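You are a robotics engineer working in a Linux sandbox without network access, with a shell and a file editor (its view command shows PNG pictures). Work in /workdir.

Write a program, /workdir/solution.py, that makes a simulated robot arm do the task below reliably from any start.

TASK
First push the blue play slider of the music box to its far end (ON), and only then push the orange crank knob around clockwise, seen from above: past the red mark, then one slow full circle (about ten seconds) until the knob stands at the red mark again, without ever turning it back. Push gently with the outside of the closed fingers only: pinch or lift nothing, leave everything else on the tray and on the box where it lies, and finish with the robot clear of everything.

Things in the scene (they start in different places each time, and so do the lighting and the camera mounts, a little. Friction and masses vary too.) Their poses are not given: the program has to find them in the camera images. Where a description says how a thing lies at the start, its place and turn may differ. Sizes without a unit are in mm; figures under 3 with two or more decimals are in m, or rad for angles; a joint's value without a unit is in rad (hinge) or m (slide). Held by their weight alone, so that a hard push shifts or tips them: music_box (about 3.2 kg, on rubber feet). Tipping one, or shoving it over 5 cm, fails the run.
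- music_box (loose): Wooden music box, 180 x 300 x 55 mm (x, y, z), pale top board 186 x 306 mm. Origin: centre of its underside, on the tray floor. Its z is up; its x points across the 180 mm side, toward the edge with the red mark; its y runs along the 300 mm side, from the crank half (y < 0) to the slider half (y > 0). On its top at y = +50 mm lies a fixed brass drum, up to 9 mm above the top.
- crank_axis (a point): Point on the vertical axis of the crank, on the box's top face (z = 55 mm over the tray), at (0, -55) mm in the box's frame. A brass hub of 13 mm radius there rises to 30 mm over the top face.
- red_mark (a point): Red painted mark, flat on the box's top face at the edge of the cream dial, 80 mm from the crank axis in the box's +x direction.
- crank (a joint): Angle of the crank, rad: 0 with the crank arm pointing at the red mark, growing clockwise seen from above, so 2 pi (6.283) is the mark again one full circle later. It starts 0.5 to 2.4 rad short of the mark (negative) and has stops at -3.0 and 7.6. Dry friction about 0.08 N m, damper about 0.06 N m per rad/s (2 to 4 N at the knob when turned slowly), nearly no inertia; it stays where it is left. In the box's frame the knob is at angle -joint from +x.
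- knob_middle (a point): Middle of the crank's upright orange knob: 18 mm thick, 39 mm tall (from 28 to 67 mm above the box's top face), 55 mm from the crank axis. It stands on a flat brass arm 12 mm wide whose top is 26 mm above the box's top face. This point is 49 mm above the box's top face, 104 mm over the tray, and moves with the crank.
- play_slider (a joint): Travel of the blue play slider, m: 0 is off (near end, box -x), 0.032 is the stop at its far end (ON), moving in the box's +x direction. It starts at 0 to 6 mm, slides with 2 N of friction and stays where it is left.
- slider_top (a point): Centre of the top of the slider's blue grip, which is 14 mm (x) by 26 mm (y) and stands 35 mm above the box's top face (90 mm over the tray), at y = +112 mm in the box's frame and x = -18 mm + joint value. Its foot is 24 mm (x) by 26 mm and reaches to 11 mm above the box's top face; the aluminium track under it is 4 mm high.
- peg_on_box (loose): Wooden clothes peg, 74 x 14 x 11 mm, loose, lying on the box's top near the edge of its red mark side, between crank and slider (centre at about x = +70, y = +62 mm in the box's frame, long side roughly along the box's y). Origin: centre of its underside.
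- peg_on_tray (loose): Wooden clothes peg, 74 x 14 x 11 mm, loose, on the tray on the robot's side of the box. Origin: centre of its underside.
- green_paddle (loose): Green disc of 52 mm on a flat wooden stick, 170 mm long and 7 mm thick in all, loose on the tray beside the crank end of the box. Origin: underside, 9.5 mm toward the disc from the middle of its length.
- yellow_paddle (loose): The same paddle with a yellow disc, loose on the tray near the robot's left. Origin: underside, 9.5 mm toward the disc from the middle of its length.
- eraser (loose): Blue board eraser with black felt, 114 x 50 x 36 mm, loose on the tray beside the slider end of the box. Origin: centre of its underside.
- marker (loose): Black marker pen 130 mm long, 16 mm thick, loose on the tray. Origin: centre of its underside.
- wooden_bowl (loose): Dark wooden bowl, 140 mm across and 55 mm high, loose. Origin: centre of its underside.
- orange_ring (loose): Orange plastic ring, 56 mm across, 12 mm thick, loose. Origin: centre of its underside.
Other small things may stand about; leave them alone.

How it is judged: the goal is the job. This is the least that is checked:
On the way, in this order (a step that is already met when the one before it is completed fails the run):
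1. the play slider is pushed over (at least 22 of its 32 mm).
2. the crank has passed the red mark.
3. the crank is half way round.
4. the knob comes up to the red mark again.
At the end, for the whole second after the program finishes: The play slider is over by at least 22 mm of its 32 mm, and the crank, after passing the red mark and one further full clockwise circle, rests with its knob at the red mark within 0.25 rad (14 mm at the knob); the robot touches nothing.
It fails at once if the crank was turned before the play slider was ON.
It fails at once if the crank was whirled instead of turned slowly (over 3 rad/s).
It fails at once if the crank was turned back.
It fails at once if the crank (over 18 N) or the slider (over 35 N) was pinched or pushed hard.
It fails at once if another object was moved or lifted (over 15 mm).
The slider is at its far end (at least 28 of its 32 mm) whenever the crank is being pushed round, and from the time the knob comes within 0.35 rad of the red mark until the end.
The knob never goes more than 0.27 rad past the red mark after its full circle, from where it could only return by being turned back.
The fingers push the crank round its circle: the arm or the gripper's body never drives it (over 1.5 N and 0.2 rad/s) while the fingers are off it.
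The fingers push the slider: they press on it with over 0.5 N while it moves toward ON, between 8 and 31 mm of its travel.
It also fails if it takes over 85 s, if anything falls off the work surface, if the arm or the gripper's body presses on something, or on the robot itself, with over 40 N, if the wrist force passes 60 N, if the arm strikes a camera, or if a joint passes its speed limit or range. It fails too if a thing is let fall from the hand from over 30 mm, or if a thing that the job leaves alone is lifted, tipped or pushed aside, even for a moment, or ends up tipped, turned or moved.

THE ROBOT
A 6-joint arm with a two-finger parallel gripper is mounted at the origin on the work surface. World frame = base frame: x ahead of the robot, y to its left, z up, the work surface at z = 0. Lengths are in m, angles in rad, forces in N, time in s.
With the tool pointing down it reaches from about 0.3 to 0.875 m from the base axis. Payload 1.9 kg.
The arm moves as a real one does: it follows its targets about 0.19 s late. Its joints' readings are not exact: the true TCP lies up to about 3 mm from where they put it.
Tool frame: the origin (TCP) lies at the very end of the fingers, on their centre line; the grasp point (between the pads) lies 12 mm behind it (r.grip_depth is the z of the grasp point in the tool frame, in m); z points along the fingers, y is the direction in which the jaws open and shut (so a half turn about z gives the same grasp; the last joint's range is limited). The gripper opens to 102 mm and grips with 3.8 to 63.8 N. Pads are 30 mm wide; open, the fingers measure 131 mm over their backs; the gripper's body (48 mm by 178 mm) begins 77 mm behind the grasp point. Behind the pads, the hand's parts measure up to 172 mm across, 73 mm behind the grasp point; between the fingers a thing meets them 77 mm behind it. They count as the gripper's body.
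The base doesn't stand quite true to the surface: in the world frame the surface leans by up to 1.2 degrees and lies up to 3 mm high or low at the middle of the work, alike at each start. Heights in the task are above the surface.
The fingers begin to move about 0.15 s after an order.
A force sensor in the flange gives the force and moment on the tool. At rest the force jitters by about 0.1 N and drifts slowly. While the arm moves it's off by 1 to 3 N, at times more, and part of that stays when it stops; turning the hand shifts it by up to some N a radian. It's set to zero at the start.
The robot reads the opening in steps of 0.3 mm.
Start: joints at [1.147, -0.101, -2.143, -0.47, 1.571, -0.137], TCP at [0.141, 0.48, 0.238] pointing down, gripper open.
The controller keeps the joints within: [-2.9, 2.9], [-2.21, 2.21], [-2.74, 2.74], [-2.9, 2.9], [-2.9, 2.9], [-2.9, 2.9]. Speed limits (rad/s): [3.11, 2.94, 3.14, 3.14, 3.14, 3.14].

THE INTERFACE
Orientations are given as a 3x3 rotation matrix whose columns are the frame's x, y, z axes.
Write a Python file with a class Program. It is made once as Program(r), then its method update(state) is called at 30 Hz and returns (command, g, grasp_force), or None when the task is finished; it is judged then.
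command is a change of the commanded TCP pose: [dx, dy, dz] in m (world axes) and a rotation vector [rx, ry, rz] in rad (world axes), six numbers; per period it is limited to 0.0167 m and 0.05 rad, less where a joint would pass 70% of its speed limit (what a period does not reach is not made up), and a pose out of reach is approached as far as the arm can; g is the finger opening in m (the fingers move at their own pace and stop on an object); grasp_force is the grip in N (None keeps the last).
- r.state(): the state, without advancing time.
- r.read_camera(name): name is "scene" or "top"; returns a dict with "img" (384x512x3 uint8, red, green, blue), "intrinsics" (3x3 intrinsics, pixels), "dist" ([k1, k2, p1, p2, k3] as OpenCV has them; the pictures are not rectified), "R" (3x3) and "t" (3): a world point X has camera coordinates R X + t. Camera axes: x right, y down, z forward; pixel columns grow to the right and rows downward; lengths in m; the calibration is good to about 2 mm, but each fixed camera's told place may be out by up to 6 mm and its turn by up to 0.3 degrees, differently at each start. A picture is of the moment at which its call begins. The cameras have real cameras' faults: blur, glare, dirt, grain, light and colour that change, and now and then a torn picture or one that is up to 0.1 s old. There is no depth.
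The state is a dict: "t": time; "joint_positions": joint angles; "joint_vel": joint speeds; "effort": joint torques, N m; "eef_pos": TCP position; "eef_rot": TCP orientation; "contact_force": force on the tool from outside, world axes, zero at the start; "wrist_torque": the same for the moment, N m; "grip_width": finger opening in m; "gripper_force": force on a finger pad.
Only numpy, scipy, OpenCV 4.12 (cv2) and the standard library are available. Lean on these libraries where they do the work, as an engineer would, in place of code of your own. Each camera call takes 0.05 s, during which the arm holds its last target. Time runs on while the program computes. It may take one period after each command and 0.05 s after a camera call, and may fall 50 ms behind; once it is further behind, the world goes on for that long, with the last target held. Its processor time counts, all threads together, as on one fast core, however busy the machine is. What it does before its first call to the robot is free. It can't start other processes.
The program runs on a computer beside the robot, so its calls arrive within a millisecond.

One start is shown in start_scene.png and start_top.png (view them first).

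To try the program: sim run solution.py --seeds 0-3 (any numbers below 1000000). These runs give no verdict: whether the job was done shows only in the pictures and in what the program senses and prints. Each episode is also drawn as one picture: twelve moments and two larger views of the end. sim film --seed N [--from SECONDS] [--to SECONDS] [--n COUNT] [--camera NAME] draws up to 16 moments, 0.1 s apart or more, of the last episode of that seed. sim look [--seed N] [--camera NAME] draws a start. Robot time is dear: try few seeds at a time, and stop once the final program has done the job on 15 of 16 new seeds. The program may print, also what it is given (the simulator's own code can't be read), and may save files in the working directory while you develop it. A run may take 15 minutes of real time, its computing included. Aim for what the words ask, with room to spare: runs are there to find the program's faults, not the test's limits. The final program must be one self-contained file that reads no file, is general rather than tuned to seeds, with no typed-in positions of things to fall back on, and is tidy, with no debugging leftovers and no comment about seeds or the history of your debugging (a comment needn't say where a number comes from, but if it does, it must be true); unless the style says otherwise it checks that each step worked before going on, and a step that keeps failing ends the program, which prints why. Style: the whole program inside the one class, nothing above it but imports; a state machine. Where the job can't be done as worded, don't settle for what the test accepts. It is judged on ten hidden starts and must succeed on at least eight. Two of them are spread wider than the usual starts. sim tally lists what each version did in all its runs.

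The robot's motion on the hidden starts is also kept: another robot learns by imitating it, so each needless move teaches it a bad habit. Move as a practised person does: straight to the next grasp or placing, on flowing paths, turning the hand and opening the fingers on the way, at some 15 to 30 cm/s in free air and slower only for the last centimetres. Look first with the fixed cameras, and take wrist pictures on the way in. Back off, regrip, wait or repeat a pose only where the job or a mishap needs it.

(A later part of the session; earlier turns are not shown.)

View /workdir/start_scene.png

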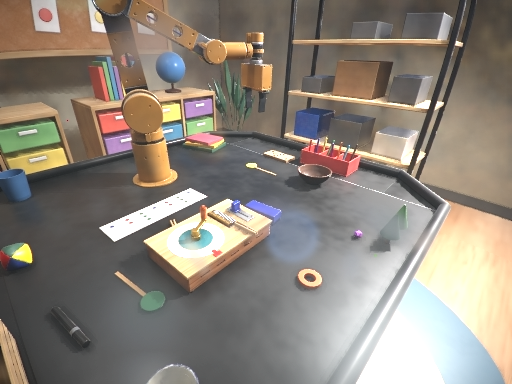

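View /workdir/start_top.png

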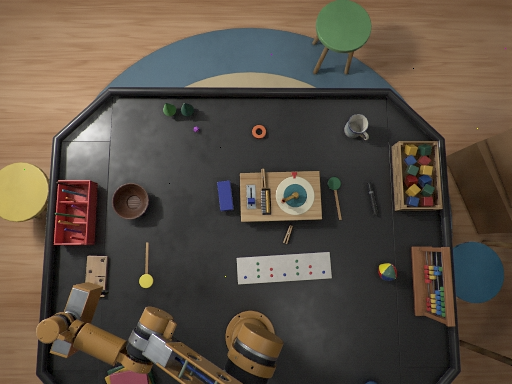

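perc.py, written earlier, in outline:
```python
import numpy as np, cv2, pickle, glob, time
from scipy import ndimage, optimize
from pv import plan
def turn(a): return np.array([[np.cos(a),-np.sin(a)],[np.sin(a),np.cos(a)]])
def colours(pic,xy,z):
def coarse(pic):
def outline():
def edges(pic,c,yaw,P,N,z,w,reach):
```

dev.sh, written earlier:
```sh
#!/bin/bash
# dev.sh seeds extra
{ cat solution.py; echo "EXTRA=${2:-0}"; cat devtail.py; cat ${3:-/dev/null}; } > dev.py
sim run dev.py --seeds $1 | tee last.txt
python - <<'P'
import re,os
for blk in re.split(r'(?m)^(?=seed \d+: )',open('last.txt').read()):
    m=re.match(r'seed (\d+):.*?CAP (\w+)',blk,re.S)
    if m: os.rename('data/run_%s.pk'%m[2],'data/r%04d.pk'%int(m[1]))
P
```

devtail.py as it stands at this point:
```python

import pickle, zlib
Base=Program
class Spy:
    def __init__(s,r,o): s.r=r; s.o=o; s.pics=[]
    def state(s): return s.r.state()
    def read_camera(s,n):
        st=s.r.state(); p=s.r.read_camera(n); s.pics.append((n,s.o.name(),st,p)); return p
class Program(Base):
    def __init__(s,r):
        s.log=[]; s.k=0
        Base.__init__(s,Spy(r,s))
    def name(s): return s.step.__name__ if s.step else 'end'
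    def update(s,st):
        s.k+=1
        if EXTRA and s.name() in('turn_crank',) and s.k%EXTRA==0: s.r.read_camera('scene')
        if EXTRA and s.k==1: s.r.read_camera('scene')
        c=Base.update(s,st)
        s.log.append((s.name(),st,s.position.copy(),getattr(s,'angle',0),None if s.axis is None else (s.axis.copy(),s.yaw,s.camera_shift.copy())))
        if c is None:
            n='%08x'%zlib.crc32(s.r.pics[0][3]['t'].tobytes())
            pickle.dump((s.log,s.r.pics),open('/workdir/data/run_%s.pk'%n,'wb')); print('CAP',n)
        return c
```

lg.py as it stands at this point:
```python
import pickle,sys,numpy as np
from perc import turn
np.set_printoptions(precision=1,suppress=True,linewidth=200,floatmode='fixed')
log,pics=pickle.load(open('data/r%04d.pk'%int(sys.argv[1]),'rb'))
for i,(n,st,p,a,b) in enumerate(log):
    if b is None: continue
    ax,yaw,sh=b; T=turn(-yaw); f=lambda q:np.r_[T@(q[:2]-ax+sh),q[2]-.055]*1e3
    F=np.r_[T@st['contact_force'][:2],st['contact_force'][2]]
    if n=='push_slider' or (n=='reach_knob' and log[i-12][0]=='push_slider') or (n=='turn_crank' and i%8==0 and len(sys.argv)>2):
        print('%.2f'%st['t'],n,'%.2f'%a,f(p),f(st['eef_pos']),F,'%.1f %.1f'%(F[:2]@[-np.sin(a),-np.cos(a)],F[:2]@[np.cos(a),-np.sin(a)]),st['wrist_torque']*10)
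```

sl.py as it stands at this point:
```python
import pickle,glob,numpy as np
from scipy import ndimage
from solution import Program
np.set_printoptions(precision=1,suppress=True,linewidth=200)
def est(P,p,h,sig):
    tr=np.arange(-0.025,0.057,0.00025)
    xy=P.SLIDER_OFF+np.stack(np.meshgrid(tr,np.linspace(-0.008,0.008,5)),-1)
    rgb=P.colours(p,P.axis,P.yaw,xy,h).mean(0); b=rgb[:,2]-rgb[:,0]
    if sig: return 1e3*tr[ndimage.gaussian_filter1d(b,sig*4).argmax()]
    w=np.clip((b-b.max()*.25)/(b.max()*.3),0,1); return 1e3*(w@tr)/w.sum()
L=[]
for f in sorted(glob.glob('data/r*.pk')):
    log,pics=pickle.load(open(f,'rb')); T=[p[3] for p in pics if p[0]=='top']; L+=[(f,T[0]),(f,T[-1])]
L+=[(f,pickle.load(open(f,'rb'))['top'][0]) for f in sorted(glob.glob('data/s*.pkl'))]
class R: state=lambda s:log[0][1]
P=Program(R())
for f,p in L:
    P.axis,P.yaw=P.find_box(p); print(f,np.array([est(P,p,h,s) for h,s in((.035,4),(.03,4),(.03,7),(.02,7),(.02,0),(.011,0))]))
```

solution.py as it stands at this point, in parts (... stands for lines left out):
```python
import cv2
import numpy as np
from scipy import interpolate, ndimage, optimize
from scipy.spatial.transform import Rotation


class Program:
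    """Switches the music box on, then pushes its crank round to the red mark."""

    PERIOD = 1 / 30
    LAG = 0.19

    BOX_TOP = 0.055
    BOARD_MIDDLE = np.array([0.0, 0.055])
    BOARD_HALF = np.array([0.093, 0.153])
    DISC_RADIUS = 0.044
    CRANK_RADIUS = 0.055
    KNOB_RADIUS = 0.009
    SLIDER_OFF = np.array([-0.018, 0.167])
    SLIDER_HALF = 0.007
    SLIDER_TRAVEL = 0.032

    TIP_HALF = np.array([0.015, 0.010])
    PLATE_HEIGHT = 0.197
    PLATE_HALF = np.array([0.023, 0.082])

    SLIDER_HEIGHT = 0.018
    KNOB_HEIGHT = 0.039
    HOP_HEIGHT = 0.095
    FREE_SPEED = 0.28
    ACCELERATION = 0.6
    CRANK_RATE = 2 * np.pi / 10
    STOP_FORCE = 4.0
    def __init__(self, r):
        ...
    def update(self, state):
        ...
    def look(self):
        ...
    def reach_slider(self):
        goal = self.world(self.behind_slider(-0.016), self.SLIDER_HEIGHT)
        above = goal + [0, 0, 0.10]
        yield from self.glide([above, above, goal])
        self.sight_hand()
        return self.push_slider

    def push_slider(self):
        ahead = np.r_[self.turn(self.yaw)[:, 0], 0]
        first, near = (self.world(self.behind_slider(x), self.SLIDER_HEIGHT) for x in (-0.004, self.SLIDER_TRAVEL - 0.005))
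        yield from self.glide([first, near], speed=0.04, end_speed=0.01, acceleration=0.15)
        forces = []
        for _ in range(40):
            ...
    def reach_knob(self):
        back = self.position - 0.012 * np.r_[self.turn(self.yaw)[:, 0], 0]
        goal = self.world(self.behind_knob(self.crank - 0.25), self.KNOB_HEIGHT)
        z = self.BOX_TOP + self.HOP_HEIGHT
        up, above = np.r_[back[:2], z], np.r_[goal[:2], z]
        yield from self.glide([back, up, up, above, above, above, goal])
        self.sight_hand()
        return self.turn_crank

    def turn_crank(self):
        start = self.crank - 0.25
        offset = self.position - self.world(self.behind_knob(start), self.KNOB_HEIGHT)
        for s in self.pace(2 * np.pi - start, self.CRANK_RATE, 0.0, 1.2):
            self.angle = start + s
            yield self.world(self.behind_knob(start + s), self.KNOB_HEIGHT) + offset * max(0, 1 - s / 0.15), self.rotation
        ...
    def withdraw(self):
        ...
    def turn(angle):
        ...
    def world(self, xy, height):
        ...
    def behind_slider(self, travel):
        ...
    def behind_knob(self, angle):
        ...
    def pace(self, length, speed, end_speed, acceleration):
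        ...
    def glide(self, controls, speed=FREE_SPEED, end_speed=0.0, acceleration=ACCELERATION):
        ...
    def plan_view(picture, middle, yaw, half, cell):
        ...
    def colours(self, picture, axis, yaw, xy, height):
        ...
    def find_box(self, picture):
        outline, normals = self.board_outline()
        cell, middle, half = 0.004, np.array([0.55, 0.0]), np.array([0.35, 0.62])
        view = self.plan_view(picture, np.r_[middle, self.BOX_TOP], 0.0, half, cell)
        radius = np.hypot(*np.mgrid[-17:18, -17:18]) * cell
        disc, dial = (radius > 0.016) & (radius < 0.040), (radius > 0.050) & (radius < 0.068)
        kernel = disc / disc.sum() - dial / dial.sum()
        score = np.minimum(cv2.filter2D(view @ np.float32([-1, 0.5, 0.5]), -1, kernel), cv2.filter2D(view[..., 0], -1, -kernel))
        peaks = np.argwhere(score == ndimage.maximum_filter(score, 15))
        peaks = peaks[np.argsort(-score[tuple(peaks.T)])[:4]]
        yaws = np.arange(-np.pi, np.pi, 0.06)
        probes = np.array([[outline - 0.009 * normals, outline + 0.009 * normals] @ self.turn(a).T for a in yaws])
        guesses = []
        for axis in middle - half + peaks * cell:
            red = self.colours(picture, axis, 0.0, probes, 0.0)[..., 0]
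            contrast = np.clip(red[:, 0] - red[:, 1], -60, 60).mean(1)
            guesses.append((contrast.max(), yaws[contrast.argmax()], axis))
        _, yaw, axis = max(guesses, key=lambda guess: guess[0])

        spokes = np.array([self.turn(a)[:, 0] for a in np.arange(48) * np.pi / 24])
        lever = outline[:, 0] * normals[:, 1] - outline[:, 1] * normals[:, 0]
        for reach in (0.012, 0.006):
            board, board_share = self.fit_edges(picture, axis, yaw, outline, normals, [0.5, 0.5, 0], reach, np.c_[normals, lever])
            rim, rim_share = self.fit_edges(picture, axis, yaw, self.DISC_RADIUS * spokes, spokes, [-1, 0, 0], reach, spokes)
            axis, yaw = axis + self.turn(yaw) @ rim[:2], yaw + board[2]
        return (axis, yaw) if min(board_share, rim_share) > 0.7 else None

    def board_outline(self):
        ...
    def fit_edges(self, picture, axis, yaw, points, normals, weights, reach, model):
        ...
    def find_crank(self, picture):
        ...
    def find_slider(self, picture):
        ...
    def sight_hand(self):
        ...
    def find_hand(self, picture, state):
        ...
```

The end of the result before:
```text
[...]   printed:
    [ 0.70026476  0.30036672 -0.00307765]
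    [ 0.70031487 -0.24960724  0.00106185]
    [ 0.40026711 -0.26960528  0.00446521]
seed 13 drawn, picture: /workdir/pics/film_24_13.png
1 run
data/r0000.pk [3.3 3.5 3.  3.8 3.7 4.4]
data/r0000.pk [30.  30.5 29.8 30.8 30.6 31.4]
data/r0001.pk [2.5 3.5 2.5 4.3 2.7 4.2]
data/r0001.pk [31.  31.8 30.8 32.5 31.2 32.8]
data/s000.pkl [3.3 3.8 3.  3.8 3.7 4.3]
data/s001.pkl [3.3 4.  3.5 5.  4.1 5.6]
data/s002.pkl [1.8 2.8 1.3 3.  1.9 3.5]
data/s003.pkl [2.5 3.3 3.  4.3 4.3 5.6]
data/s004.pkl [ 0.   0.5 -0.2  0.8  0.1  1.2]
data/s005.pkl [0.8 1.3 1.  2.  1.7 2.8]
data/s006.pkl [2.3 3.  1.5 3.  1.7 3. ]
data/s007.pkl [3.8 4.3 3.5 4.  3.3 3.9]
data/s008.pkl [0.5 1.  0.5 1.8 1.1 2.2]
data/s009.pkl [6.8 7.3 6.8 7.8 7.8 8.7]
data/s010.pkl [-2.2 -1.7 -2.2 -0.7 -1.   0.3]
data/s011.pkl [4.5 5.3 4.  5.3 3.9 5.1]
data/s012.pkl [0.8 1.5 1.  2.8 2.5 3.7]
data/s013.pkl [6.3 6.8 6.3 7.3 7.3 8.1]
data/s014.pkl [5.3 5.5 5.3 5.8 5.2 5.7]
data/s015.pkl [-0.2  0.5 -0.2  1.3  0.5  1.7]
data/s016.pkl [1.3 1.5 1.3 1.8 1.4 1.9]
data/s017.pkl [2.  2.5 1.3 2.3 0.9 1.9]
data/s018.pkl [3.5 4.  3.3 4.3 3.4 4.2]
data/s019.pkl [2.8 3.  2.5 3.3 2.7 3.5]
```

```bash
cd /workdir; cat > solution.py <<'E'
import cv2
import numpy as np
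from scipy import interpolate, ndimage, optimize
from scipy.spatial.transform import Rotation


class Program:
    """Switches the music box on, then pushes its crank round to the red mark.

    States: look -> reach_slider -> push_slider -> reach_knob -> turn_crank -> withdraw -> look.
    A step that fails goes to withdraw, and look then decides what is left to do. Each state
    is a generator that yields one TCP pose per period and returns the next state.

    Box coordinates have the box's axes and their origin on the crank axis; heights count
    from the box's top face. The hand keeps the box's heading, since the wrist cannot follow
    the crank all the way round, and the knob passes round the closed fingertips instead.

    The top camera's told pose is several mm out. Along the box's y this is corrected by
    sighting the hand in the same camera, along its x by feeling the slider's stop.
    """

    PERIOD = 1 / 30
    MAX_STEP = 0.0165
    MAX_SWING = 0.049
    LAG_STEPS = 6
    GRIP = 20.0
    TRIES = 3

    # The music box
    BOX_TOP = 0.055
    BOARD_MIDDLE = np.array([0.0, 0.055])
    BOARD_HALF = np.array([0.093, 0.153])
    DISC_RADIUS = 0.044
    ARM_TOP = 0.026
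    CRANK_RADIUS = 0.055
    KNOB_RADIUS = 0.009
    SLIDER_OFF = np.array([-0.018, 0.167])
    SLIDER_HALF = 0.007
    SLIDER_TRAVEL = 0.032

    # The hand: closed fingertips, the grey plate on top of its body, the force sensor
    TIP_HALF = np.array([0.015, 0.010])
    PLATE_HEIGHT = 0.197
    PLATE_HALF_LENGTH = 0.082
    SENSOR_HEIGHT = 0.21

    # Fingertip heights and speeds
    SLIDER_HEIGHT = 0.018
    KNOB_HEIGHT = 0.039
    HOP_HEIGHT = 0.105
    REST_HEIGHT = 0.135
    FREE_SPEED = 0.28
    PUSH_SPEED = 0.04
    CREEP_SPEED = 0.004
    ACCELERATION = 0.6
    CRANK_RATE = 2 * np.pi / 10
    SLIDER_RUN_UP = 0.020
    CRANK_RUN_UP = 0.22

    # Sensing
    TOUCH_FORCE = 0.8
    STOP_FORCE = 1.5
    JAM_FORCE = 8.0
    MARK_SHORT = 0.12
    MARK_OVER = 0.25

    def __init__(self, r):
        self.r = r
        self.state = r.state()
        self.position = np.array(self.state["eef_pos"])
        self.rotation = Rotation.from_matrix(self.state["eef_rot"])
        self.axis = self.yaw = self.slider = self.camera = None
        self.crank = -np.pi / 2  # only selects the turn in which the seen angle is counted
        self.camera_error = np.zeros(2)  # seen minus true place, box axes
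        self.free_moment = None
        self.release = np.zeros(2)  # the way back from the last contact, box axes
        self.slider_on = False
        self.tries = {"slider": 0, "crank": 0}
        self.step = self.look()

    def update(self, state):
        self.state = state
        while self.step is not None:
            try:
                return self.command(*next(self.step)), 0.0, self.GRIP
            except StopIteration as end:
                self.step = end.value() if end.value else None
        return None

    def command(self, position, rotation):
        move = position - self.position
        move *= self.MAX_STEP / max(self.MAX_STEP, np.linalg.norm(move))
        swing = (rotation * self.rotation.inv()).as_rotvec()
        swing *= self.MAX_SWING / max(self.MAX_SWING, np.linalg.norm(swing))
        self.position = self.position + move
        self.rotation = Rotation.from_rotvec(swing) * self.rotation
        return np.r_[move, swing]

    # ---------------------------------------------------------------- states

    def look(self):
        """Measures box, slider and crank until two pictures agree, and picks the next job."""
        earlier = None
        for _ in range(12):
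            seen = self.survey(self.r.read_camera("top"))
            if seen is not None and earlier is not None:
                if np.all(abs(seen - earlier) < [0.002, 0.002, 0.02, 0.003, 0.06]):
                    mean = (seen + earlier) / 2
                    self.axis, (self.yaw, self.slider, self.crank) = mean[:2], mean[2:]
                    return self.next_job()
            earlier = seen
            yield self.position, self.rotation
        return self.finish("Stopped: the top camera gives no steady view of the music box.")

    def next_job(self):
        past_mark = self.crank - 2 * np.pi
        if not self.slider_on or self.slider < self.SLIDER_TRAVEL - 0.006:
            job, state = "slider", self.reach_slider
        elif past_mark < -self.MARK_SHORT:
            job, state = "crank", self.reach_knob
        elif past_mark > self.MARK_OVER:
            return self.finish(f"Stopped: the knob is {past_mark:.2f} rad past the mark and may not go back.")
        else:
            return self.finish(f"Done: slider ON, knob {past_mark:+.2f} rad from the red mark.")
        if self.tries[job] >= self.TRIES:
            return self.finish(f"Stopped: the {job} is not at its goal after {self.TRIES} tries.")
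        return state

    def reach_slider(self):
        self.tries["slider"] += 1
        travel = self.slider - self.SLIDER_RUN_UP
        goal = self.world(self.behind_slider(travel), self.SLIDER_HEIGHT)
        low = self.world(self.behind_slider(travel - 0.015), self.SLIDER_HEIGHT)
        high = low + [0, 0, 0.12]
        yield from self.glide([high, high, low, goal], self.PUSH_SPEED)
        if not self.hand_ready():
            return self.retry("the closed fingers did not arrive behind the slider")
        return self.push_slider

    def push_slider(self):
        """Pushes on until the stop is near, then creeps until it is felt."""
        ahead = np.r_[self.turn(self.yaw)[:, 0], 0]
        origin = self.world(self.behind_slider(0.0), self.SLIDER_HEIGHT)
        way_left = self.SLIDER_TRAVEL - self.slider
        moments, pushes = [], []
        untouched = creep_from = None
        self.release = np.array([-1.0, 0.0])
        sighted = False
        while True:
            at = (self.state["eef_pos"] - origin) @ ahead
            ordered = (self.position - origin) @ ahead
            if len(moments) < self.LAG_STEPS:
                moments.append(self.state["wrist_torque"])
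                self.free_moment = np.median(moments, axis=0)
            push = self.push_force()[0]
            if creep_from is None:
                if push < self.TOUCH_FORCE:
                    untouched = at
                else:
                    creep_from = untouched + way_left - 0.0025
                if at > self.slider + self.SLIDER_RUN_UP:
                    return self.retry("the fingers missed the slider")
            else:
                pushes.append(push)
                if push > self.JAM_FORCE or len(pushes) > 5 and push > np.median(pushes[-12:]) + self.STOP_FORCE:
                    break
                if at > creep_from + 0.009:
                    return self.retry("the slider's stop was not felt")
            speed = self.PUSH_SPEED
            if creep_from is not None:
                speed = np.clip(np.sqrt(0.4 * max(0, creep_from - ordered)), self.CREEP_SPEED, speed)
                if speed == self.CREEP_SPEED and not sighted:
                    self.sight_hand()
                    sighted = True
            yield self.position + speed * self.PERIOD * ahead, self.rotation

        yield self.position - 0.002 * ahead, self.rotation
        if at < creep_from - 0.003:
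            return self.retry("the slider stuck before its far end")
        self.camera_error[0] += self.SLIDER_TRAVEL - at
        self.slider_on = True
        return self.reach_knob

    def reach_knob(self):
        self.tries["crank"] += 1
        start = self.crank - self.CRANK_RUN_UP
        goal = self.world(self.behind_knob(start), self.KNOB_HEIGHT)
        low = self.world(self.behind_knob(start - 0.2), self.KNOB_HEIGHT)
        high = np.r_[low[:2], self.BOX_TOP + self.HOP_HEIGHT]
        yield from self.glide([*self.lift_off(), high, high, high, low, goal], self.CRANK_RATE * self.CRANK_RADIUS)
        if not self.hand_ready():
            return self.retry("the closed fingers did not arrive behind the knob")
        return self.turn_crank

    def turn_crank(self):
        """Leads the fingers round to the mark and feels all the way that the knob goes along."""
        start = self.crank - self.CRANK_RUN_UP
        angles = [start + s for s in self.pace(2 * np.pi - start, self.CRANK_RATE, self.CRANK_RATE, 0.0, 1.5)]
        angles += angles[-1:] * self.LAG_STEPS
        moments, unfelt = [], -20
        for i, angle in enumerate(angles):
            if i < self.LAG_STEPS:
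                moments.append(self.state["wrist_torque"])
                self.free_moment = np.median(moments, axis=0)
            reached = angles[max(0, i - self.LAG_STEPS)]
            self.release = self.turn(-reached)[:, 1]
            force = self.push_force()
            unfelt += 1
            if -force @ self.release > self.TOUCH_FORCE / 2:
                self.crank, unfelt = reached, min(unfelt, 0)
            if np.linalg.norm(force) > self.JAM_FORCE:
                return self.retry("the crank resists too much")
            if unfelt > 20:
                self.release = np.zeros(2)
                return self.retry("the fingers lost the knob")
            yield self.world(self.behind_knob(angle), self.KNOB_HEIGHT), self.rotation
        return self.withdraw

    def withdraw(self):
        """Lifts off and draws back towards the base, out of the top camera's view of the box."""
        spot = min((self.world([x, 0.0], 0.0) for x in (-0.17, 0.17)), key=np.linalg.norm)
        rest = (spot + 0.22 * (self.camera - spot))[:2]
        rest *= max(1, 0.33 / np.linalg.norm(rest))
        yield from self.glide([*self.lift_off(), np.r_[rest, self.BOX_TOP + self.REST_HEIGHT]], 0.0)
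        self.release = np.zeros(2)
        return self.look

    def retry(self, reason):
        print(f"At {self.state['t']:.1f} s {reason}; withdrawing to look again.")
        return self.withdraw

    @staticmethod
    def finish(message):
        print(message)

    # ---------------------------------------------------------------- geometry and motion

    @staticmethod
    def turn(angle):
        return np.array([[np.cos(angle), -np.sin(angle)], [np.sin(angle), np.cos(angle)]])

    def world(self, xy, height):
        return np.r_[self.axis + self.turn(self.yaw) @ (xy - self.camera_error), self.BOX_TOP + height]

    def behind_slider(self, travel):
        """Where the TCP is when the fingers touch the slider at this travel."""
        return self.SLIDER_OFF + [travel - self.SLIDER_HALF - self.TIP_HALF[0], 0]

    def behind_knob(self, angle):
        """Where the TCP is when the fingers touch the knob squarely from behind at this angle.

        The contact slides along each face of the fingertips while that face is nearly square
        to the push, and a little early, so that the knob never has to climb a steep face.
        """
        outward, backward = self.turn(-angle).T
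        corner = self.TIP_HALF * np.tanh(2.5 * self.turn(-angle - 0.25)[:, 1])
        return (self.CRANK_RADIUS + 0.001) * outward + self.KNOB_RADIUS * backward + corner

    def lift_off(self):
        """Control points that lead back from the last contact and up over the knob's height."""
        back = self.position + np.r_[0.014 * self.turn(self.yaw) @ self.release, 0]
        up = np.r_[back[:2], max(back[2], self.BOX_TOP + self.HOP_HEIGHT)]
        return [back, up, up, up]

    def pace(self, length, speed, start_speed, end_speed, acceleration):
        """Yields the way covered after each period; it brakes more softly than it starts."""
        s, v = 0.0, start_speed
        while s < length:
            braking = np.sqrt(end_speed**2 + 1.4 * acceleration * (length - s))
            v = min(speed, v + acceleration * self.PERIOD, braking)
            s = min(length, s + v * self.PERIOD)
            yield s

    def glide(self, controls, end_speed):
        """Follows a Bezier curve and turns the hand to the box's heading on the way."""
        curve = interpolate.BPoly(np.array([self.position, *controls])[:, None], [0, 1])
        u = np.linspace(0, 1, 300)
        arc = np.r_[0, np.linalg.norm(np.diff(curve(u), axis=0), axis=1).cumsum()]
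        start = self.rotation
        heading = (self.yaw + np.pi / 2) % np.pi - np.pi / 2
        swing = (Rotation.from_euler("xz", [np.pi, heading]) * start.inv()).as_rotvec()
        turning_limit = 0.6 * self.MAX_SWING / self.PERIOD * arc[-1] / max(np.linalg.norm(swing), 1e-3)
        for s in self.pace(arc[-1], min(self.FREE_SPEED, turning_limit), 0.0, end_speed, self.ACCELERATION):
            share = 1 - (1 - s / arc[-1]) ** 1.5
            yield curve(np.interp(s, arc, u)), Rotation.from_rotvec(share * swing) * start

    def hand_ready(self):
        return self.state["grip_width"] < 0.003 and np.linalg.norm(self.state["eef_pos"] - self.position) < 0.04

    def push_force(self):
        """Level force of the fingertips, box axes, from the wrist moment (steadier than the force)."""
        moment = self.state["wrist_torque"] - self.free_moment
        return self.turn(-self.yaw) @ [moment[1], -moment[0]] / self.SENSOR_HEIGHT

    # ---------------------------------------------------------------- vision

    @staticmethod
    def plan_view(picture, middle, yaw, half, cell):
        """Rectifies a level patch; rows run along the patch's x, columns along its y."""
        ex, ey = np.array([np.cos(yaw), np.sin(yaw), 0]), np.array([-np.sin(yaw), np.cos(yaw), 0])
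        R, corner = picture["R"], middle - half[0] * ex - half[1] * ey
        to_camera = np.c_[R @ ey * cell, R @ ex * cell, R @ corner + picture["t"]]
        size = round(2 * half[1] / cell) + 1, round(2 * half[0] / cell) + 1
        maps = cv2.initUndistortRectifyMap(
            picture["intrinsics"], picture["dist"], np.linalg.inv(to_camera), np.eye(3), size, cv2.CV_32FC1)
        return cv2.remap(picture["img"], *maps, cv2.INTER_CUBIC).astype(np.float32)

    def colours(self, picture, axis, yaw, xy, height):
        """The picture's colours at an array of points in box coordinates."""
        flat = axis + xy.reshape(-1, 2) @ self.turn(yaw).T
        points = np.c_[flat, np.full(len(flat), self.BOX_TOP + height)]
        pixels, _ = cv2.projectPoints(
            points, cv2.Rodrigues(picture["R"])[0], picture["t"], picture["intrinsics"], picture["dist"])
        rgb = cv2.remap(picture["img"], pixels.astype(np.float32), None, cv2.INTER_CUBIC)
        return rgb.reshape(*xy.shape[:-1], 3).astype(float)

    def survey(self, picture):
        """Crank axis (x, y), box yaw, slider travel and crank angle, or None if no box is seen."""
        self.camera = -picture["R"].T @ picture["t"]
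        box = self.fit_box(picture, *self.guess_box(picture))
        if box is None:
            return None
        return np.r_[box[0], box[1], self.find_slider(picture, *box), self.find_crank(picture, *box)]

    def board_outline(self):
        along = np.linspace(-0.88, 0.88, 18)[:, None]
        sides = np.array([[1, 0], [0, 1], [-1, 0], [0, -1]])
        points = np.concatenate([side + along * side[::-1] for side in sides])
        return self.BOARD_MIDDLE + points * self.BOARD_HALF, np.repeat(sides, len(along), axis=0)

    def guess_box(self, picture):
        """Searches the arm's reach for a teal disc in a pale dial that has the board around it."""
        cell, middle, half = 0.004, np.array([0.55, 0.0]), np.array([0.35, 0.62])
        view = self.plan_view(picture, np.r_[middle, self.BOX_TOP], 0.0, half, cell)
        radius = np.hypot(*np.mgrid[-17:18, -17:18]) * cell
        disc, dial = (radius > 0.016) & (radius < 0.040), (radius > 0.050) & (radius < 0.068)
        kernel = disc / disc.sum() - dial / dial.sum()
        teal = cv2.filter2D(view @ np.float32([-1, 0.5, 0.5]), -1, kernel)
        score = np.minimum(teal, cv2.filter2D(view[..., 0], -1, -kernel))
        peaks = np.argwhere(score == ndimage.maximum_filter(score, 15))
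        peaks = peaks[np.argsort(-score[tuple(peaks.T)])[:5]]

        outline, normals = self.board_outline()
        inside_outside = np.array([outline - 0.009 * normals, outline + 0.009 * normals])[:, ::2]
        yaws = np.arange(-np.pi, np.pi, 0.06)
        probes = np.array([inside_outside @ self.turn(yaw).T for yaw in yaws])
        guesses = []
        for axis in middle - half + peaks * cell:
            red = self.colours(picture, axis, 0.0, probes, 0.0)[..., 0]
            contrast = np.clip(red[:, 0] - red[:, 1], -60, 60).mean(1)
            guesses.append((contrast.max(), axis, yaws[contrast.argmax()]))
        return max(guesses, key=lambda guess: guess[0])[1:]

    def fit_box(self, picture, axis, yaw):
        """Refines the axis on the teal disc's rim and the yaw on the board's edges."""
        outline, normals = self.board_outline()
        lever = outline[:, 0] * normals[:, 1] - outline[:, 1] * normals[:, 0]
        spokes = np.array([self.turn(angle)[:, 0] for angle in np.arange(48) * np.pi / 24])
        for reach in (0.012, 0.006):
            edges = self.find_edges(picture, axis, yaw, outline, normals, [0.5, 0.5, 0], reach)
            board, board_share = self.robust_fit(np.c_[normals, lever], edges)
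            edges = self.find_edges(picture, axis, yaw, self.DISC_RADIUS * spokes, spokes, [-1, 0, 0], reach)
            rim, rim_share = self.robust_fit(spokes, edges)
            axis, yaw = axis + self.turn(yaw) @ rim[:2], yaw + board[2]
        return (axis, yaw) if min(board_share, rim_share) > 0.6 else None

    def find_edges(self, picture, axis, yaw, points, normals, colour_weights, reach):
        """How far along each normal the weighted colour falls most steeply."""
        steps = np.arange(-reach, reach, 0.0005)
        xy = points[:, None] + steps[:, None] * normals[:, None]
        profiles = self.colours(picture, axis, yaw, xy, 0.0) @ colour_weights
        return steps[ndimage.gaussian_filter1d(profiles, 3, axis=1, order=1, mode="nearest").argmin(1)]

    @staticmethod
    def robust_fit(model, edges):
        """Linear fit with a common offset for blur; also gives the share of edges that agree."""
        model = np.c_[model, np.ones(len(edges))]
        fit = optimize.least_squares(
            lambda p: model @ p - edges, np.zeros(model.shape[1]), lambda p: model, loss="cauchy", f_scale=0.001)
        return fit.x, np.mean(abs(fit.fun) < 0.002)

    def find_slider(self, picture, axis, yaw):
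        travels = np.arange(-0.015, self.SLIDER_TRAVEL + 0.015, 0.0005)
        xy = self.SLIDER_OFF + np.stack(np.meshgrid(travels, np.linspace(-0.008, 0.008, 5)), -1)
        rgb = self.colours(picture, axis, yaw, xy, 0.022).mean(0)
        blue = ndimage.gaussian_filter1d(rgb[:, 2] - rgb[:, 0], 12)
        return np.clip(travels[blue.argmax()], 0, self.SLIDER_TRAVEL)

    def find_crank(self, picture, axis, yaw):
        """Angle of the brass arm over the teal disc, within half a turn of the last known angle."""
        angles = self.crank + np.arange(-np.pi, np.pi, 0.01)
        xy = np.linspace(0.020, 0.040, 6)[:, None, None] * np.c_[np.cos(angles), -np.sin(angles)]
        rgb = self.colours(picture, axis, yaw, xy, self.ARM_TOP).mean(0)
        return angles[ndimage.gaussian_filter1d(rgb[:, 0] - rgb[:, 2], 12, mode="wrap").argmax()]

    def sight_hand(self):
        """Sets the camera's error along the box's y, while the hand moves along its x only."""
        errors = []
        for _ in range(5):
            state = self.r.state()
            error = self.find_hand(self.r.read_camera("top"), state)
            if errors and min(abs(error - earlier) for earlier in errors) < 0.0015:
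                self.camera_error[1] = np.median([*errors, error])
                return
            errors.append(error)
        print("The hand is not seen steadily; keeping the camera's told pose.")

    def find_hand(self, picture, state):
        """Shift along the box's y at which the hand's grey plate ends in its two tan rims."""
        middle = state["eef_pos"] - self.PLATE_HEIGHT * state["eef_rot"][:, 2]
        cell, half = 0.0005, (0.008, 0.110)
        view = self.plan_view(picture, middle, self.yaw, half, cell).mean(0)
        y = np.linspace(-half[1], half[1], len(view))
        tan = view[:, 0] - view[:, 2]
        slope = ndimage.gaussian_filter1d(tan, 3, order=1)
        shifts = np.arange(-0.016, 0.016, cell / 2)
        score = sum(np.sqrt(np.maximum(0, end * np.interp(shifts + end * self.PLATE_HALF_LENGTH, y, slope)))
                    for end in (1, -1))
        return shifts[score.argmax()]
E
cat > devtail.py <<'E'

import pickle, zlib
Base=Program
class Spy:
    def __init__(s,r,o): s.r=r; s.o=o; s.pics=[]
    def state(s): return s.r.state()
    def read_camera(s,n):
        st=s.r.state(); p=s.r.read_camera(n); s.pics.append((n,s.o.name(),st,p)); return p
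class Program(Base):
    def __init__(s,r):
        s.log=[]; s.k=0
        Base.__init__(s,Spy(r,s))
    def name(s): return s.step.__name__ if s.step else 'end'
    def update(s,st):
        c=Base.update(s,st)
        s.log.append((s.name(),st,s.position.copy(),s.crank,None if s.axis is None else (s.axis.copy(),s.yaw,s.camera_error.copy(),s.slider),None if s.free_moment is None else s.push_force()))
        if c is None:
            n='%08x'%zlib.crc32(s.r.pics[0][3]['t'].tobytes())
            pickle.dump((s.log,s.r.pics),open('/workdir/data/run_%s.pk'%n,'wb')); print('CAP',n)
        return c
E
cat > summ.py <<'E'
import pickle,sys,numpy as np
from perc import turn
np.set_printoptions(precision=1,suppress=True,linewidth=220,floatmode='fixed')
for s in sys.argv[1:]:
    log,pics=pickle.load(open('data/r%04d.pk'%int(s),'rb'))
    seq=[];
    for l in log:
        if not seq or seq[-1][0]!=l[0]: seq.append((l[0],l[1]['t']))
    b0=next(l for l in log if l[4] is not None); b1=log[-1]
    T=turn(-b0[4][1])
    ps=[i for i,l in enumerate(log) if l[0]=='push_slider']; tc=[l for l in log if l[0]=='turn_crank']
    P=np.array([l[5][0] for l in log[ps[0]:ps[-1]+10]]); X=np.array([(T@l[1]['eef_pos'][:2])[0] for l in log[ps[0]:ps[-1]+10]])
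    k=np.argmax(P>.8)
    out='%s axis %s yaw %.2f crank0 %.2f s0 %.1f felt %.1f | camerr %s | slider free %.1f slide %.1f peak %.1f'%(s,b0[4][0]*1e3,b0[4][1],b0[3],b0[4][3]*1e3,32-1e3*(X[-11]-X[k-1]),b1[4][2]*1e3,abs(P[:k]).max(),np.median(P[k:]),P.max())
    if tc:
        F=np.array([l[5] for l in tc]); a=np.array([l[3] for l in tc]); Ft=-(F[:,0]*np.sin(a)+F[:,1]*np.cos(a)); k=np.argmax(Ft>.8)
        t=np.array([l[1]['t'] for l in tc])
        out+=' | crank touch %.2fs Ft %.1f..%.1f |F|max %.1f circle %.1fs'%(t[k]-t[0],Ft[k+3:-8].min(),Ft.max(),np.linalg.norm(F,axis=1).max(),t[-1]-t[np.argmax(a>0)])
    print(out+' | end %.2f slider %.1f boxmove %.1f'%(b1[3]-2*np.pi,b1[4][3]*1e3,1e3*np.linalg.norm(b1[4][0]-b0[4][0])))
    print('     ',' '.join('%s %.1f'%q for q in seq),len(pics),'pics')
E
mkdir -p data/old; mv data/r0*.pk data/old/; ./dev.sh 2-5; python summ.py 2 3 4 5
```

```text
seed 2: ran (22.23 s)
  peaks (forces smoothed over 0.04 s; joint_speed as a share of its limit): {'wrist_N': 8.75, 'joint_speed': 0.28}
  printed:
    Done: slider ON, knob -0.04 rad from the red mark.
    CAP a2e34111
seed 3: ran (24.27 s)
  peaks (forces smoothed over 0.04 s; joint_speed as a share of its limit): {'wrist_N': 7.84, 'joint_speed': 0.26}
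  printed:
    Done: slider ON, knob -0.01 rad from the red mark.
    CAP ba4e4dff
seed 4: ran (22.13 s)
  peaks (forces smoothed over 0.04 s; joint_speed as a share of its limit): {'wrist_N': 6.68, 'joint_speed': 0.26}
  printed:
    Done: slider ON, knob -0.04 rad from the red mark.
    CAP 69bd100a
seed 5: ran (23.4 s)
  peaks (forces smoothed over 0.04 s; joint_speed as a share of its limit): {'wrist_N': 6.61, 'joint_speed': 0.31}
  printed:
    Done: slider ON, knob -0.04 rad from the red mark.
    CAP 1b3a5390
seed 2 drawn, picture: /workdir/pics/film_28_2.png
seed 3 drawn, picture: /workdir/pics/film_28_3.png
seed 4 drawn, picture: /workdir/pics/film_28_4.png
seed 5 drawn, picture: /workdir/pics/film_28_5.png
4 run
2 axis [ 578.2 -135.5] yaw -0.48 crank0 -1.29 s0 3.0 felt 3.2 | camerr [7.0 3.3] | slider free 0.1 slide 2.0 peak 7.9 | crank touch 0.60s Ft 1.5..2.1 |F|max 2.6 circle 10.2s | end -0.04 slider 30.3 boxmove 0.3
      look 0.0 reach_slider 0.1 push_slider 3.1 reach_knob 5.1 turn_crank 6.3 withdraw 19.2 look 20.8 end 20.9 6 pics
3 axis [ 630.1 -130.9] yaw 0.28 crank0 -2.19 s0 4.0 felt 1.8 | camerr [ 0.5 -3.5] | slider free 0.1 slide 2.1 peak 7.5 | crank touch 0.50s Ft 1.6..2.2 |F|max 2.6 circle 10.2s | end -0.01 slider 32.0 boxmove 0.7
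      look 0.0 reach_slider 0.1 push_slider 3.0 reach_knob 5.6 turn_crank 7.0 withdraw 21.3 look 22.8 end 22.9 6 pics
4 axis [ 523.1 -119.7] yaw -0.83 crank0 -1.28 s0 0.5 felt 2.2 | camerr [-1.6 -5.5] | slider free 0.2 slide 2.1 peak 6.0 | crank touch 0.63s Ft 1.6..2.1 |F|max 2.9 circle 10.2s | end -0.04 slider 30.0 boxmove 0.2
      look 0.0 reach_slider 0.1 push_slider 3.1 reach_knob 5.1 turn_crank 6.3 withdraw 19.1 look 20.7 end 20.8 6 pics
5 axis [535.7  94.6] yaw -0.09 crank0 -2.30 s0 1.0 felt 1.1 | camerr [ 0.3 -2.0] | slider free 0.3 slide 2.1 peak 6.5 | crank touch 0.50s Ft 1.5..2.5 |F|max 2.8 circle 10.2s | end -0.04 slider 32.0 boxmove 0.9
      look 0.0 reach_slider 0.1 push_slider 2.3 reach_knob 4.5 turn_crank 5.9 withdraw 20.4 look 22.0 end 22.1 6 pics
```

```bash
cd /workdir; cat > paths.py <<'E'
import pickle,sys,numpy as np,cv2
from perc import turn
rows=[]
for s in sys.argv[1:]:
    log,pics=pickle.load(open('data/r%04d.pk'%int(s),'rb'))
    ax,yaw,err,_=log[-1][4]; T=turn(-yaw)
    P=np.array([np.r_[T@(l[1]['eef_pos'][:2]-ax)+err,l[1]['eef_pos'][2]-.055] for l in log])*1e3; t=np.array([l[1]['t'] for l in log])
    v=np.linalg.norm(np.diff(P,axis=0),axis=1)/np.diff(t)
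    im=np.full((420,1900,3),255,np.uint8)
    def line(x,y,c=(0,0,0)): cv2.polylines(im,[np.c_[x,y].astype(np.int32)],False,c,1,cv2.LINE_AA)
    m=np.linalg.norm(P[:,:2],axis=1)<260
    line(300-P[m,1],150-P[m,0]); line(650+P[m,0]*1.3,380-P[m,2]*2,(200,0,0)); 
    line(900+t[1:]*40,400-v,(0,0,200)); line([900,1900],[400,400]); line([900,1900],[100,100],(180,180,180))
    rows.append(im)
cv2.imwrite('a.png',np.vstack(rows))
E
python paths.py 2 3 5
cat > clr.py <<'E'
# kinematic dry run of the free moves: least gap between fingertip block and knob / slider
import numpy as np
from solution import Program
class R:
    def state(s): return dict(eef_pos=np.array([.141,.479,.238]),eef_rot=np.array([[.283,.959,0],[.959,-.283,0],[0,0,-1]]),t=0,grip_width=0)
def run(P,g):
    out=[P.position]*3;clip=0
    for p,r in g:
        P.command(p,r); clip=max(clip,np.linalg.norm(p-P.position),(r*P.rotation.inv()).magnitude()); out.append(P.position); P.state['eef_pos']=P.position
    out=np.array(out+out[-1:]*3); f=out.copy()
    for i in range(1,len(f)): f[i]=f[i-1]+.3*(out[i]-f[i-1])
    return np.c_[(f[:,:2]-P.axis)@P.turn(P.yaw),f[:,2]-.055],clip
def gap(Q,c,half,r,top):
    d=np.linalg.norm(np.maximum(abs(Q[:,:2]-c)-Program.TIP_HALF-half,0),axis=1)-r
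    return np.hypot(np.maximum(d,0),np.maximum(Q[:,2]-top,0))*1e3
for yaw in(-1.2,0,1.2):
  for cr in(-.4,-.9,-1.5,-2,-2.5):
    P=Program(R()); P.axis=np.array([.55,.0]);P.yaw=yaw;P.crank=cr;P.slider=.003;P.camera=np.array([.36,0,1.47])
    k=.055*np.array([np.cos(cr),-np.sin(cr)])
    Q,c=run(P,P.reach_slider()); a=gap(Q,k,0,.009,.067).min(); a2=gap(Q,P.SLIDER_OFF+[.003,0],[.007,.013],0,.035).min()
    P.position=P.world(P.behind_slider(.031),.018);P.release=np.array([-1.,0])
    Q,_=run(P,P.reach_knob()); g=gap(Q,k,0,.009,.067); b=g[Q[:,2]>.05].min(); b1=g[Q[:,2]<=.05].min(); gs=gap(Q,P.SLIDER_OFF+[.032,0],[.007,.013],0,.035); b2=gs[Q[:,2]>.03].min()
    P.position=P.world(P.behind_knob(2*np.pi),.039);P.release=np.array([0,1.])
    Q,_=run(P,P.withdraw()); g=gap(Q,[.055,0],0,.009,.067)
    print(yaw,cr,'clip %.4f reach: knob %.0f slider %.0f | hop: knob high %.0f low %.0f slider %.0f | withdraw'%(c,a,a2,b,b1,b2),np.round([g[Q[:,2]>z].min() for z in(.043,.05,.06,.07)],1))
E
python clr.py
cat > stress.py <<'E'
import pickle,glob,numpy as np,cv2
from solution import Program
rng=np.random.default_rng(0)
def degrade(p,c):
    im=p['img'].astype(float); u,v=cv2.projectPoints(np.r_[c,.055][None],cv2.Rodrigues(p['R'])[0],p['t'],p['intrinsics'],p['dist'])[0].ravel()+rng.normal(0,15,2)
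    Y,X=np.mgrid[:384,:512]; g=np.exp(-((X-u)**2+(Y-v)**2)/2/rng.uniform(10,50)**2)[...,None]
    a=rng.uniform(0,.55); im=im*(1-a*g)+a*g*rng.uniform(80,255)
    im=cv2.GaussianBlur(im,(0,0),rng.uniform(.2,1.1))*rng.uniform(.5,1.35)*rng.uniform(.88,1.12,3)+rng.normal(0,rng.uniform(0,9),im.shape)
    return dict(p,img=np.clip(im,0,255).astype(np.uint8))
if __name__=='__main__':
  E=[];bad=0
  for f in sorted(glob.glob('data/s*.pkl')):
    d=pickle.load(open(f,'rb'))
    class R: state=lambda s:d['state']
    P=Program(R()); ref=P.survey(d['top'][0])
    for i in range(25):
        s=P.survey(degrade(d['top'][1],ref[:2]))
        if s is None: bad+=1; print(f,'none')
        else: E.append(abs(s-ref))
  print(bad,len(E)); print(np.percentile(E,[50,95,99,100],axis=0).round(4))
E
python stress.py
```

View /workdir/a.png

```text
-1.2 -0.4 clip 0.0000 reach: knob 156 slider 21 | hop: knob high 16 low 11 slider 7 | withdraw [ 4.8  7.1  9.2 11.9]
-1.2 -0.9 clip 0.0000 reach: knob 129 slider 21 | hop: knob high 18 low 12 slider 7 | withdraw [ 4.8  7.1  9.2 11.9]
-1.2 -1.5 clip 0.0000 reach: knob 103 slider 21 | hop: knob high 17 low 13 slider 7 | withdraw [ 4.8  7.1  9.2 11.9]
-1.2 -2 clip 0.0000 reach: knob 99 slider 21 | hop: knob high 16 low 11 slider 7 | withdraw [ 4.8  7.1  9.2 11.9]
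-1.2 -2.5 clip 0.0000 reach: knob 107 slider 21 | hop: knob high 14 low 12 slider 7 | withdraw [ 4.8  7.1  9.2 11.9]
0 -0.4 clip 0.0000 reach: knob 156 slider 21 | hop: knob high 16 low 11 slider 7 | withdraw [ 4.8  7.1  9.2 12.1]
0 -0.9 clip 0.0000 reach: knob 129 slider 21 | hop: knob high 18 low 12 slider 7 | withdraw [ 4.8  7.1  9.2 12.1]
0 -1.5 clip 0.0000 reach: knob 104 slider 21 | hop: knob high 17 low 13 slider 7 | withdraw [ 4.8  7.1  9.2 12.1]
0 -2 clip 0.0000 reach: knob 100 slider 21 | hop: knob high 16 low 11 slider 7 | withdraw [ 4.8  7.1  9.2 12.1]
0 -2.5 clip 0.0000 reach: knob 115 slider 21 | hop: knob high 14 low 12 slider 7 | withdraw [ 4.8  7.1  9.2 12.1]
1.2 -0.4 clip 0.0000 reach: knob 156 slider 21 | hop: knob high 16 low 11 slider 7 | withdraw [ 4.8  7.1  9.3 12.3]
1.2 -0.9 clip 0.0000 reach: knob 129 slider 21 | hop: knob high 18 low 12 slider 7 | withdraw [ 4.8  7.1  9.3 12.3]
1.2 -1.5 clip 0.0000 reach: knob 103 slider 21 | hop: knob high 17 low 13 slider 7 | withdraw [ 4.8  7.1  9.3 12.3]
1.2 -2 clip 0.0000 reach: knob 100 slider 21 | hop: knob high 16 low 11 slider 7 | withdraw [ 4.8  7.1  9.3 12.3]
1.2 -2.5 clip 0.0000 reach: knob 115 slider 21 | hop: knob high 14 low 12 slider 7 | withdraw [ 4.8  7.1  9.3 12.3]
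data/s000.pkl none
data/s000.pkl none
data/s000.pkl none
data/s000.pkl none
data/s000.pkl none
data/s000.pkl none
data/s000.pkl none
data/s000.pkl none
data/s000.pkl none
data/s001.pkl none
data/s002.pkl none
data/s002.pkl none
data/s003.pkl none
data/s004.pkl none
data/s004.pkl none
data/s008.pkl none
data/s008.pkl none
data/s008.pkl none
data/s008.pkl none
data/s008.pkl none
data/s009.pkl none
data/s009.pkl none
data/s012.pkl none
data/s012.pkl none
data/s012.pkl none
data/s012.pkl none
data/s015.pkl none
data/s015.pkl none
data/s015.pkl none
data/s016.pkl none
data/s018.pkl none
data/s018.pkl none
data/s018.pkl none
data/s019.pkl none
data/s019.pkl none
data/s019.pkl none
data/s019.pkl none
data/s019.pkl none
38 462
[[1.000e-04 1.000e-04 7.000e-04 5.000e-04 1.000e-02]
 [7.000e-04 6.000e-04 3.100e-03 2.500e-03 3.000e-02]
 [1.200e-03 1.200e-03 5.800e-03 4.000e-03 4.000e-02]
 [8.440e-02 1.081e-01 3.138e+00 2.300e-02 1.180e+00]]
```

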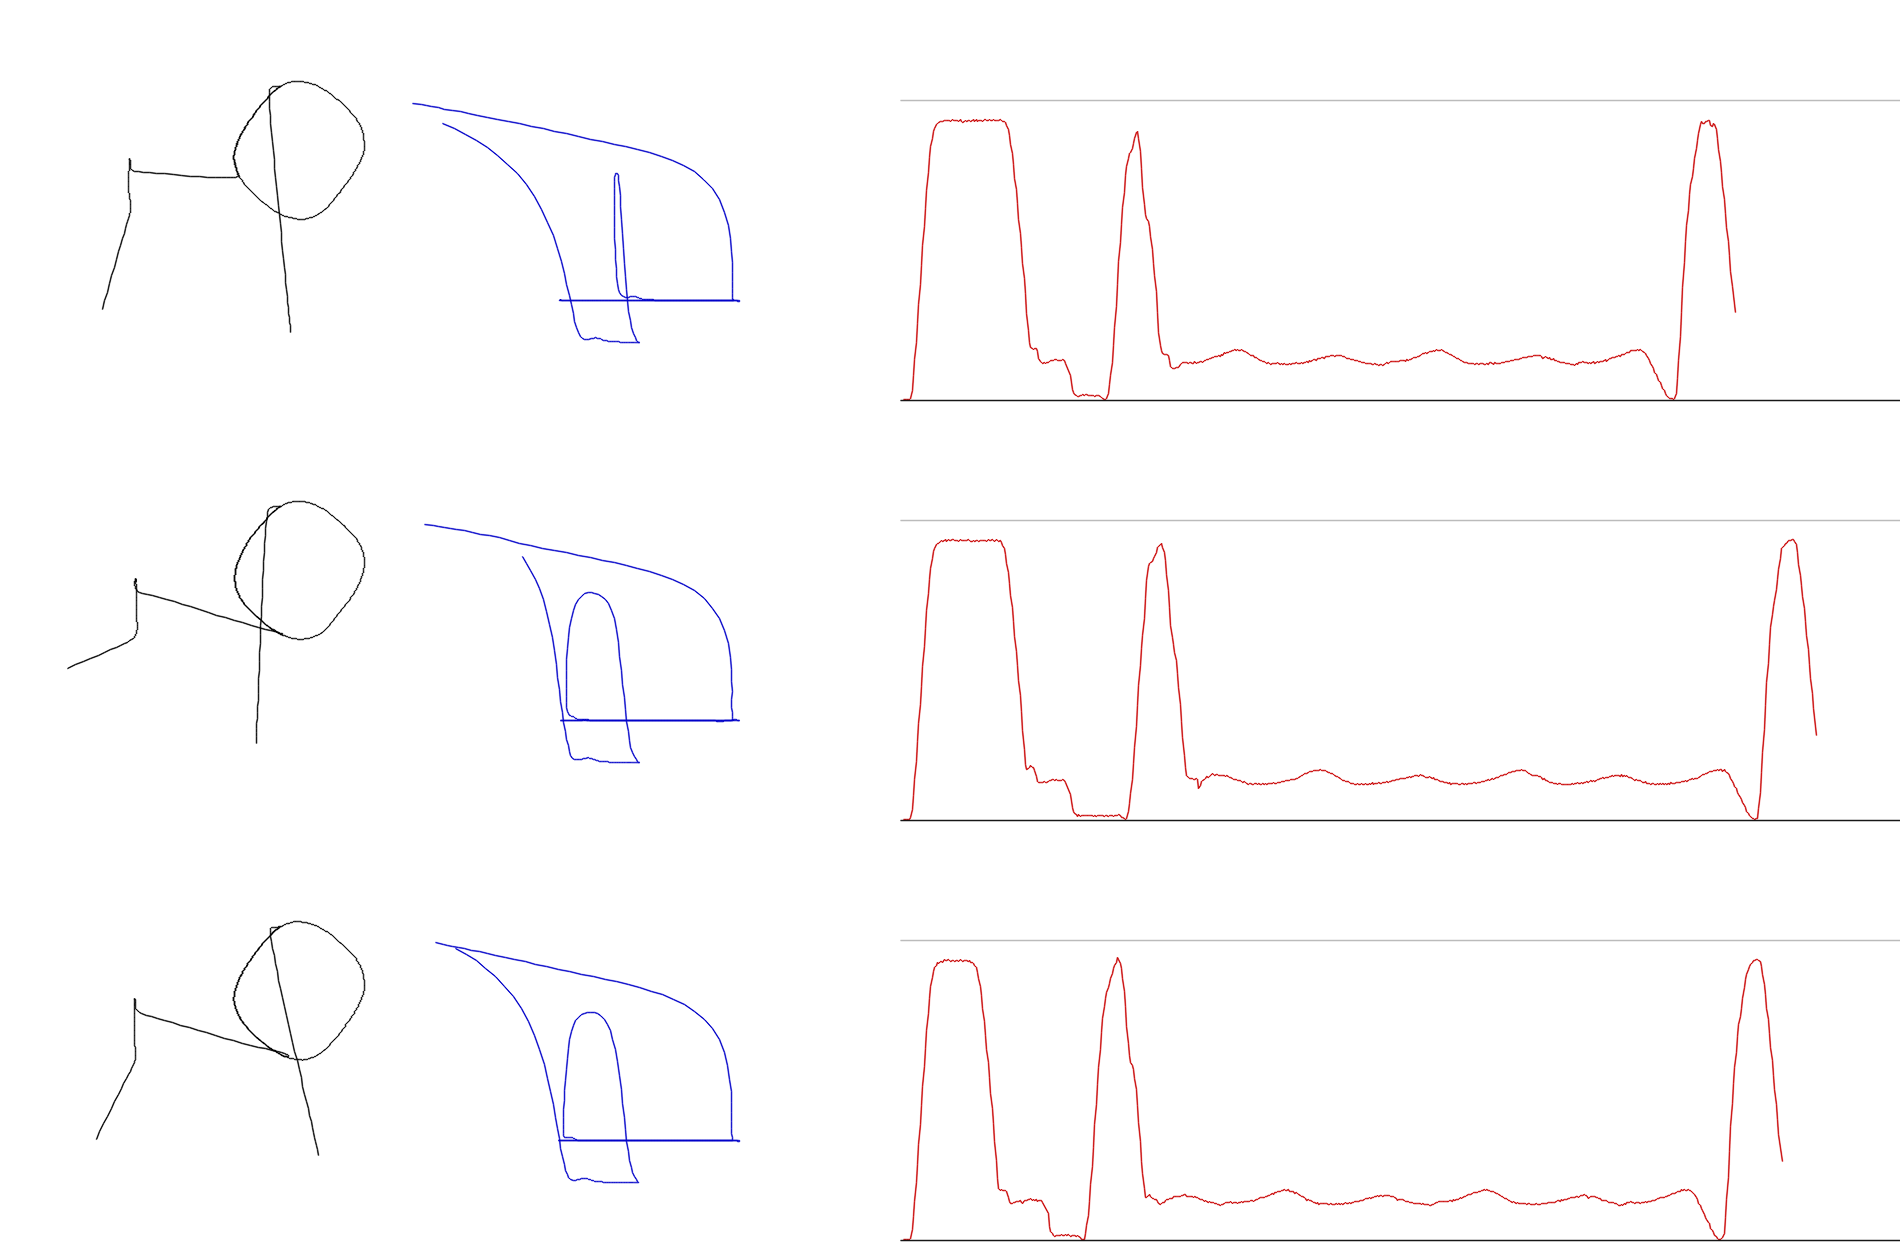

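```bash
cd /workdir; python - <<'E'
s=open('solution.py').read()
a=s.index('        radius = np.hypot(*np.mgrid[-17'); b=s.index('        peaks = np.argwhere')
s=s[:a]+'''        rim = 15
        radius = np.hypot(*np.mgrid[-rim:rim + 1, -rim:rim + 1])[..., None] * cell
        template = np.select([radius < self.HUB_RADIUS, radius < self.DISC_RADIUS], [self.BRASS, self.TEAL], self.CREAM)
        score = cv2.matchTemplate(view, template.astype(np.float32), cv2.TM_CCOEFF_NORMED)
'''+s[b:]
s=s.replace("peaks = peaks[np.argsort(-score[tuple(peaks.T)])[:5]]","peaks = peaks[np.argsort(-score[tuple(peaks.T)])[:4]]")
s=s.replace('''        for axis in middle - half + peaks * cell:
            red =''','''        for peak in peaks:
            axis = middle - half + (peak + rim) * cell
            red =''')
s=s.replace("guesses.append((contrast.max(), axis,","guesses.append((contrast.max() * score[tuple(peak)], axis,")
s=s.replace("    ARM_TOP = 0.026\n","    HUB_RADIUS = 0.013\n    ARM_TOP = 0.026\n")
s=s.replace("    SLIDER_TRAVEL = 0.032\n","    SLIDER_TRAVEL = 0.032\n    BRASS, TEAL, CREAM = np.array([[225, 185, 100], [90, 160, 165], [235, 230, 215]])\n")
s=s.replace("        return (axis, yaw) if min(board_share, rim_share) > 0.6 else None","        fits = min(board_share, rim_share) > 0.55 and max(abs(board[-1]), abs(rim[-1])) < 0.003\n        return (axis, yaw) if fits else None")
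open('solution.py','w').write(s)
E
python stress.py
cat > hq.py <<'E'
import pickle,glob,numpy as np
from scipy import ndimage
from solution import Program
import stress,cv2
np.set_printoptions(precision=1,suppress=True,linewidth=200)
rows=[]
for f in sorted(glob.glob('data/r*.pk')):
    log,pics=pickle.load(open(f,'rb'))
    class R: state=lambda s:log[0][1]
    P=Program(R()); P.yaw=next(l for l in log if l[4] is not None)[4][1]
    L=[p for p in pics if p[1]=='push_slider']
    if not L: continue
    _,_,st,p=L[0]; e=P.find_hand(p,st)
    mid=st['eef_pos']-P.PLATE_HEIGHT*st['eef_rot'][:,2]
    v=P.plan_view(p,mid,P.yaw,(.008,.11),.0005).mean(0); y=np.linspace(-.11,.11,len(v)); sl=ndimage.gaussian_filter1d(v[:,0]-v[:,2],3,order=1)
    o=[]
    for end in(1,-1):
        m=abs(y-e-end*.082)<.004; o+=[(end*sl[m]).max(),1e3*(y[m][(end*sl[m]).argmax()]-end*.082)]
    D=[P.find_hand(stress.degrade(p,mid[:2]+(mid[:2]-[.36,0])*.2),st) for i in range(40)]
    print(f,np.array([P.find_hand(q[3],q[2]) for q in L])*1e3,np.array(o),'stress bad',sum(d is None or abs(d-e)>.002 for d in D))
    v=P.plan_view(p,mid,P.yaw,(.04,.12),.0005).astype(np.uint8)
    for end in(1,-1): x=int((.12+e+end*.082)/.0005); cv2.line(v,(x,60),(x,100),(255,0,0))
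    cv2.putText(v,f[6:10],(3,15),0,.5,(0,255,0)); rows.append(v)
while len(rows)%4: rows.append(rows[0]*0)
cv2.imwrite('a.png',np.vstack([np.hstack(rows[i:i+4]) for i in range(0,len(rows),4)])[...,::-1])
E
python hq.py
```

```text
data/s001.pkl none
data/s001.pkl none
data/s005.pkl none
data/s009.pkl none
data/s009.pkl none
data/s011.pkl none
data/s018.pkl none
data/s018.pkl none
data/s018.pkl none
data/s018.pkl none
data/s018.pkl none
11 489
[[0.0001 0.0001 0.0007 0.0005 0.01  ]
 [0.0006 0.0006 0.0034 0.002  0.03  ]
 [0.0012 0.001  0.0051 0.003  0.0412]
 [0.0015 0.0016 0.0109 0.0065 0.06  ]]
data/r0002.pk [3.  3.5] [7.6 4.  4.9 2. ] stress bad 1
data/r0003.pk [-3.5 -3.5] [ 6.  -3.   4.9 -4.5] stress bad 2
data/r0004.pk [-5.5 -5.5] [ 7.5 -5.5  5.5 -6. ] stress bad 1
data/r0005.pk [-2. -2.] [ 5.9 -1.5  6.2 -2.5] stress bad 3
```

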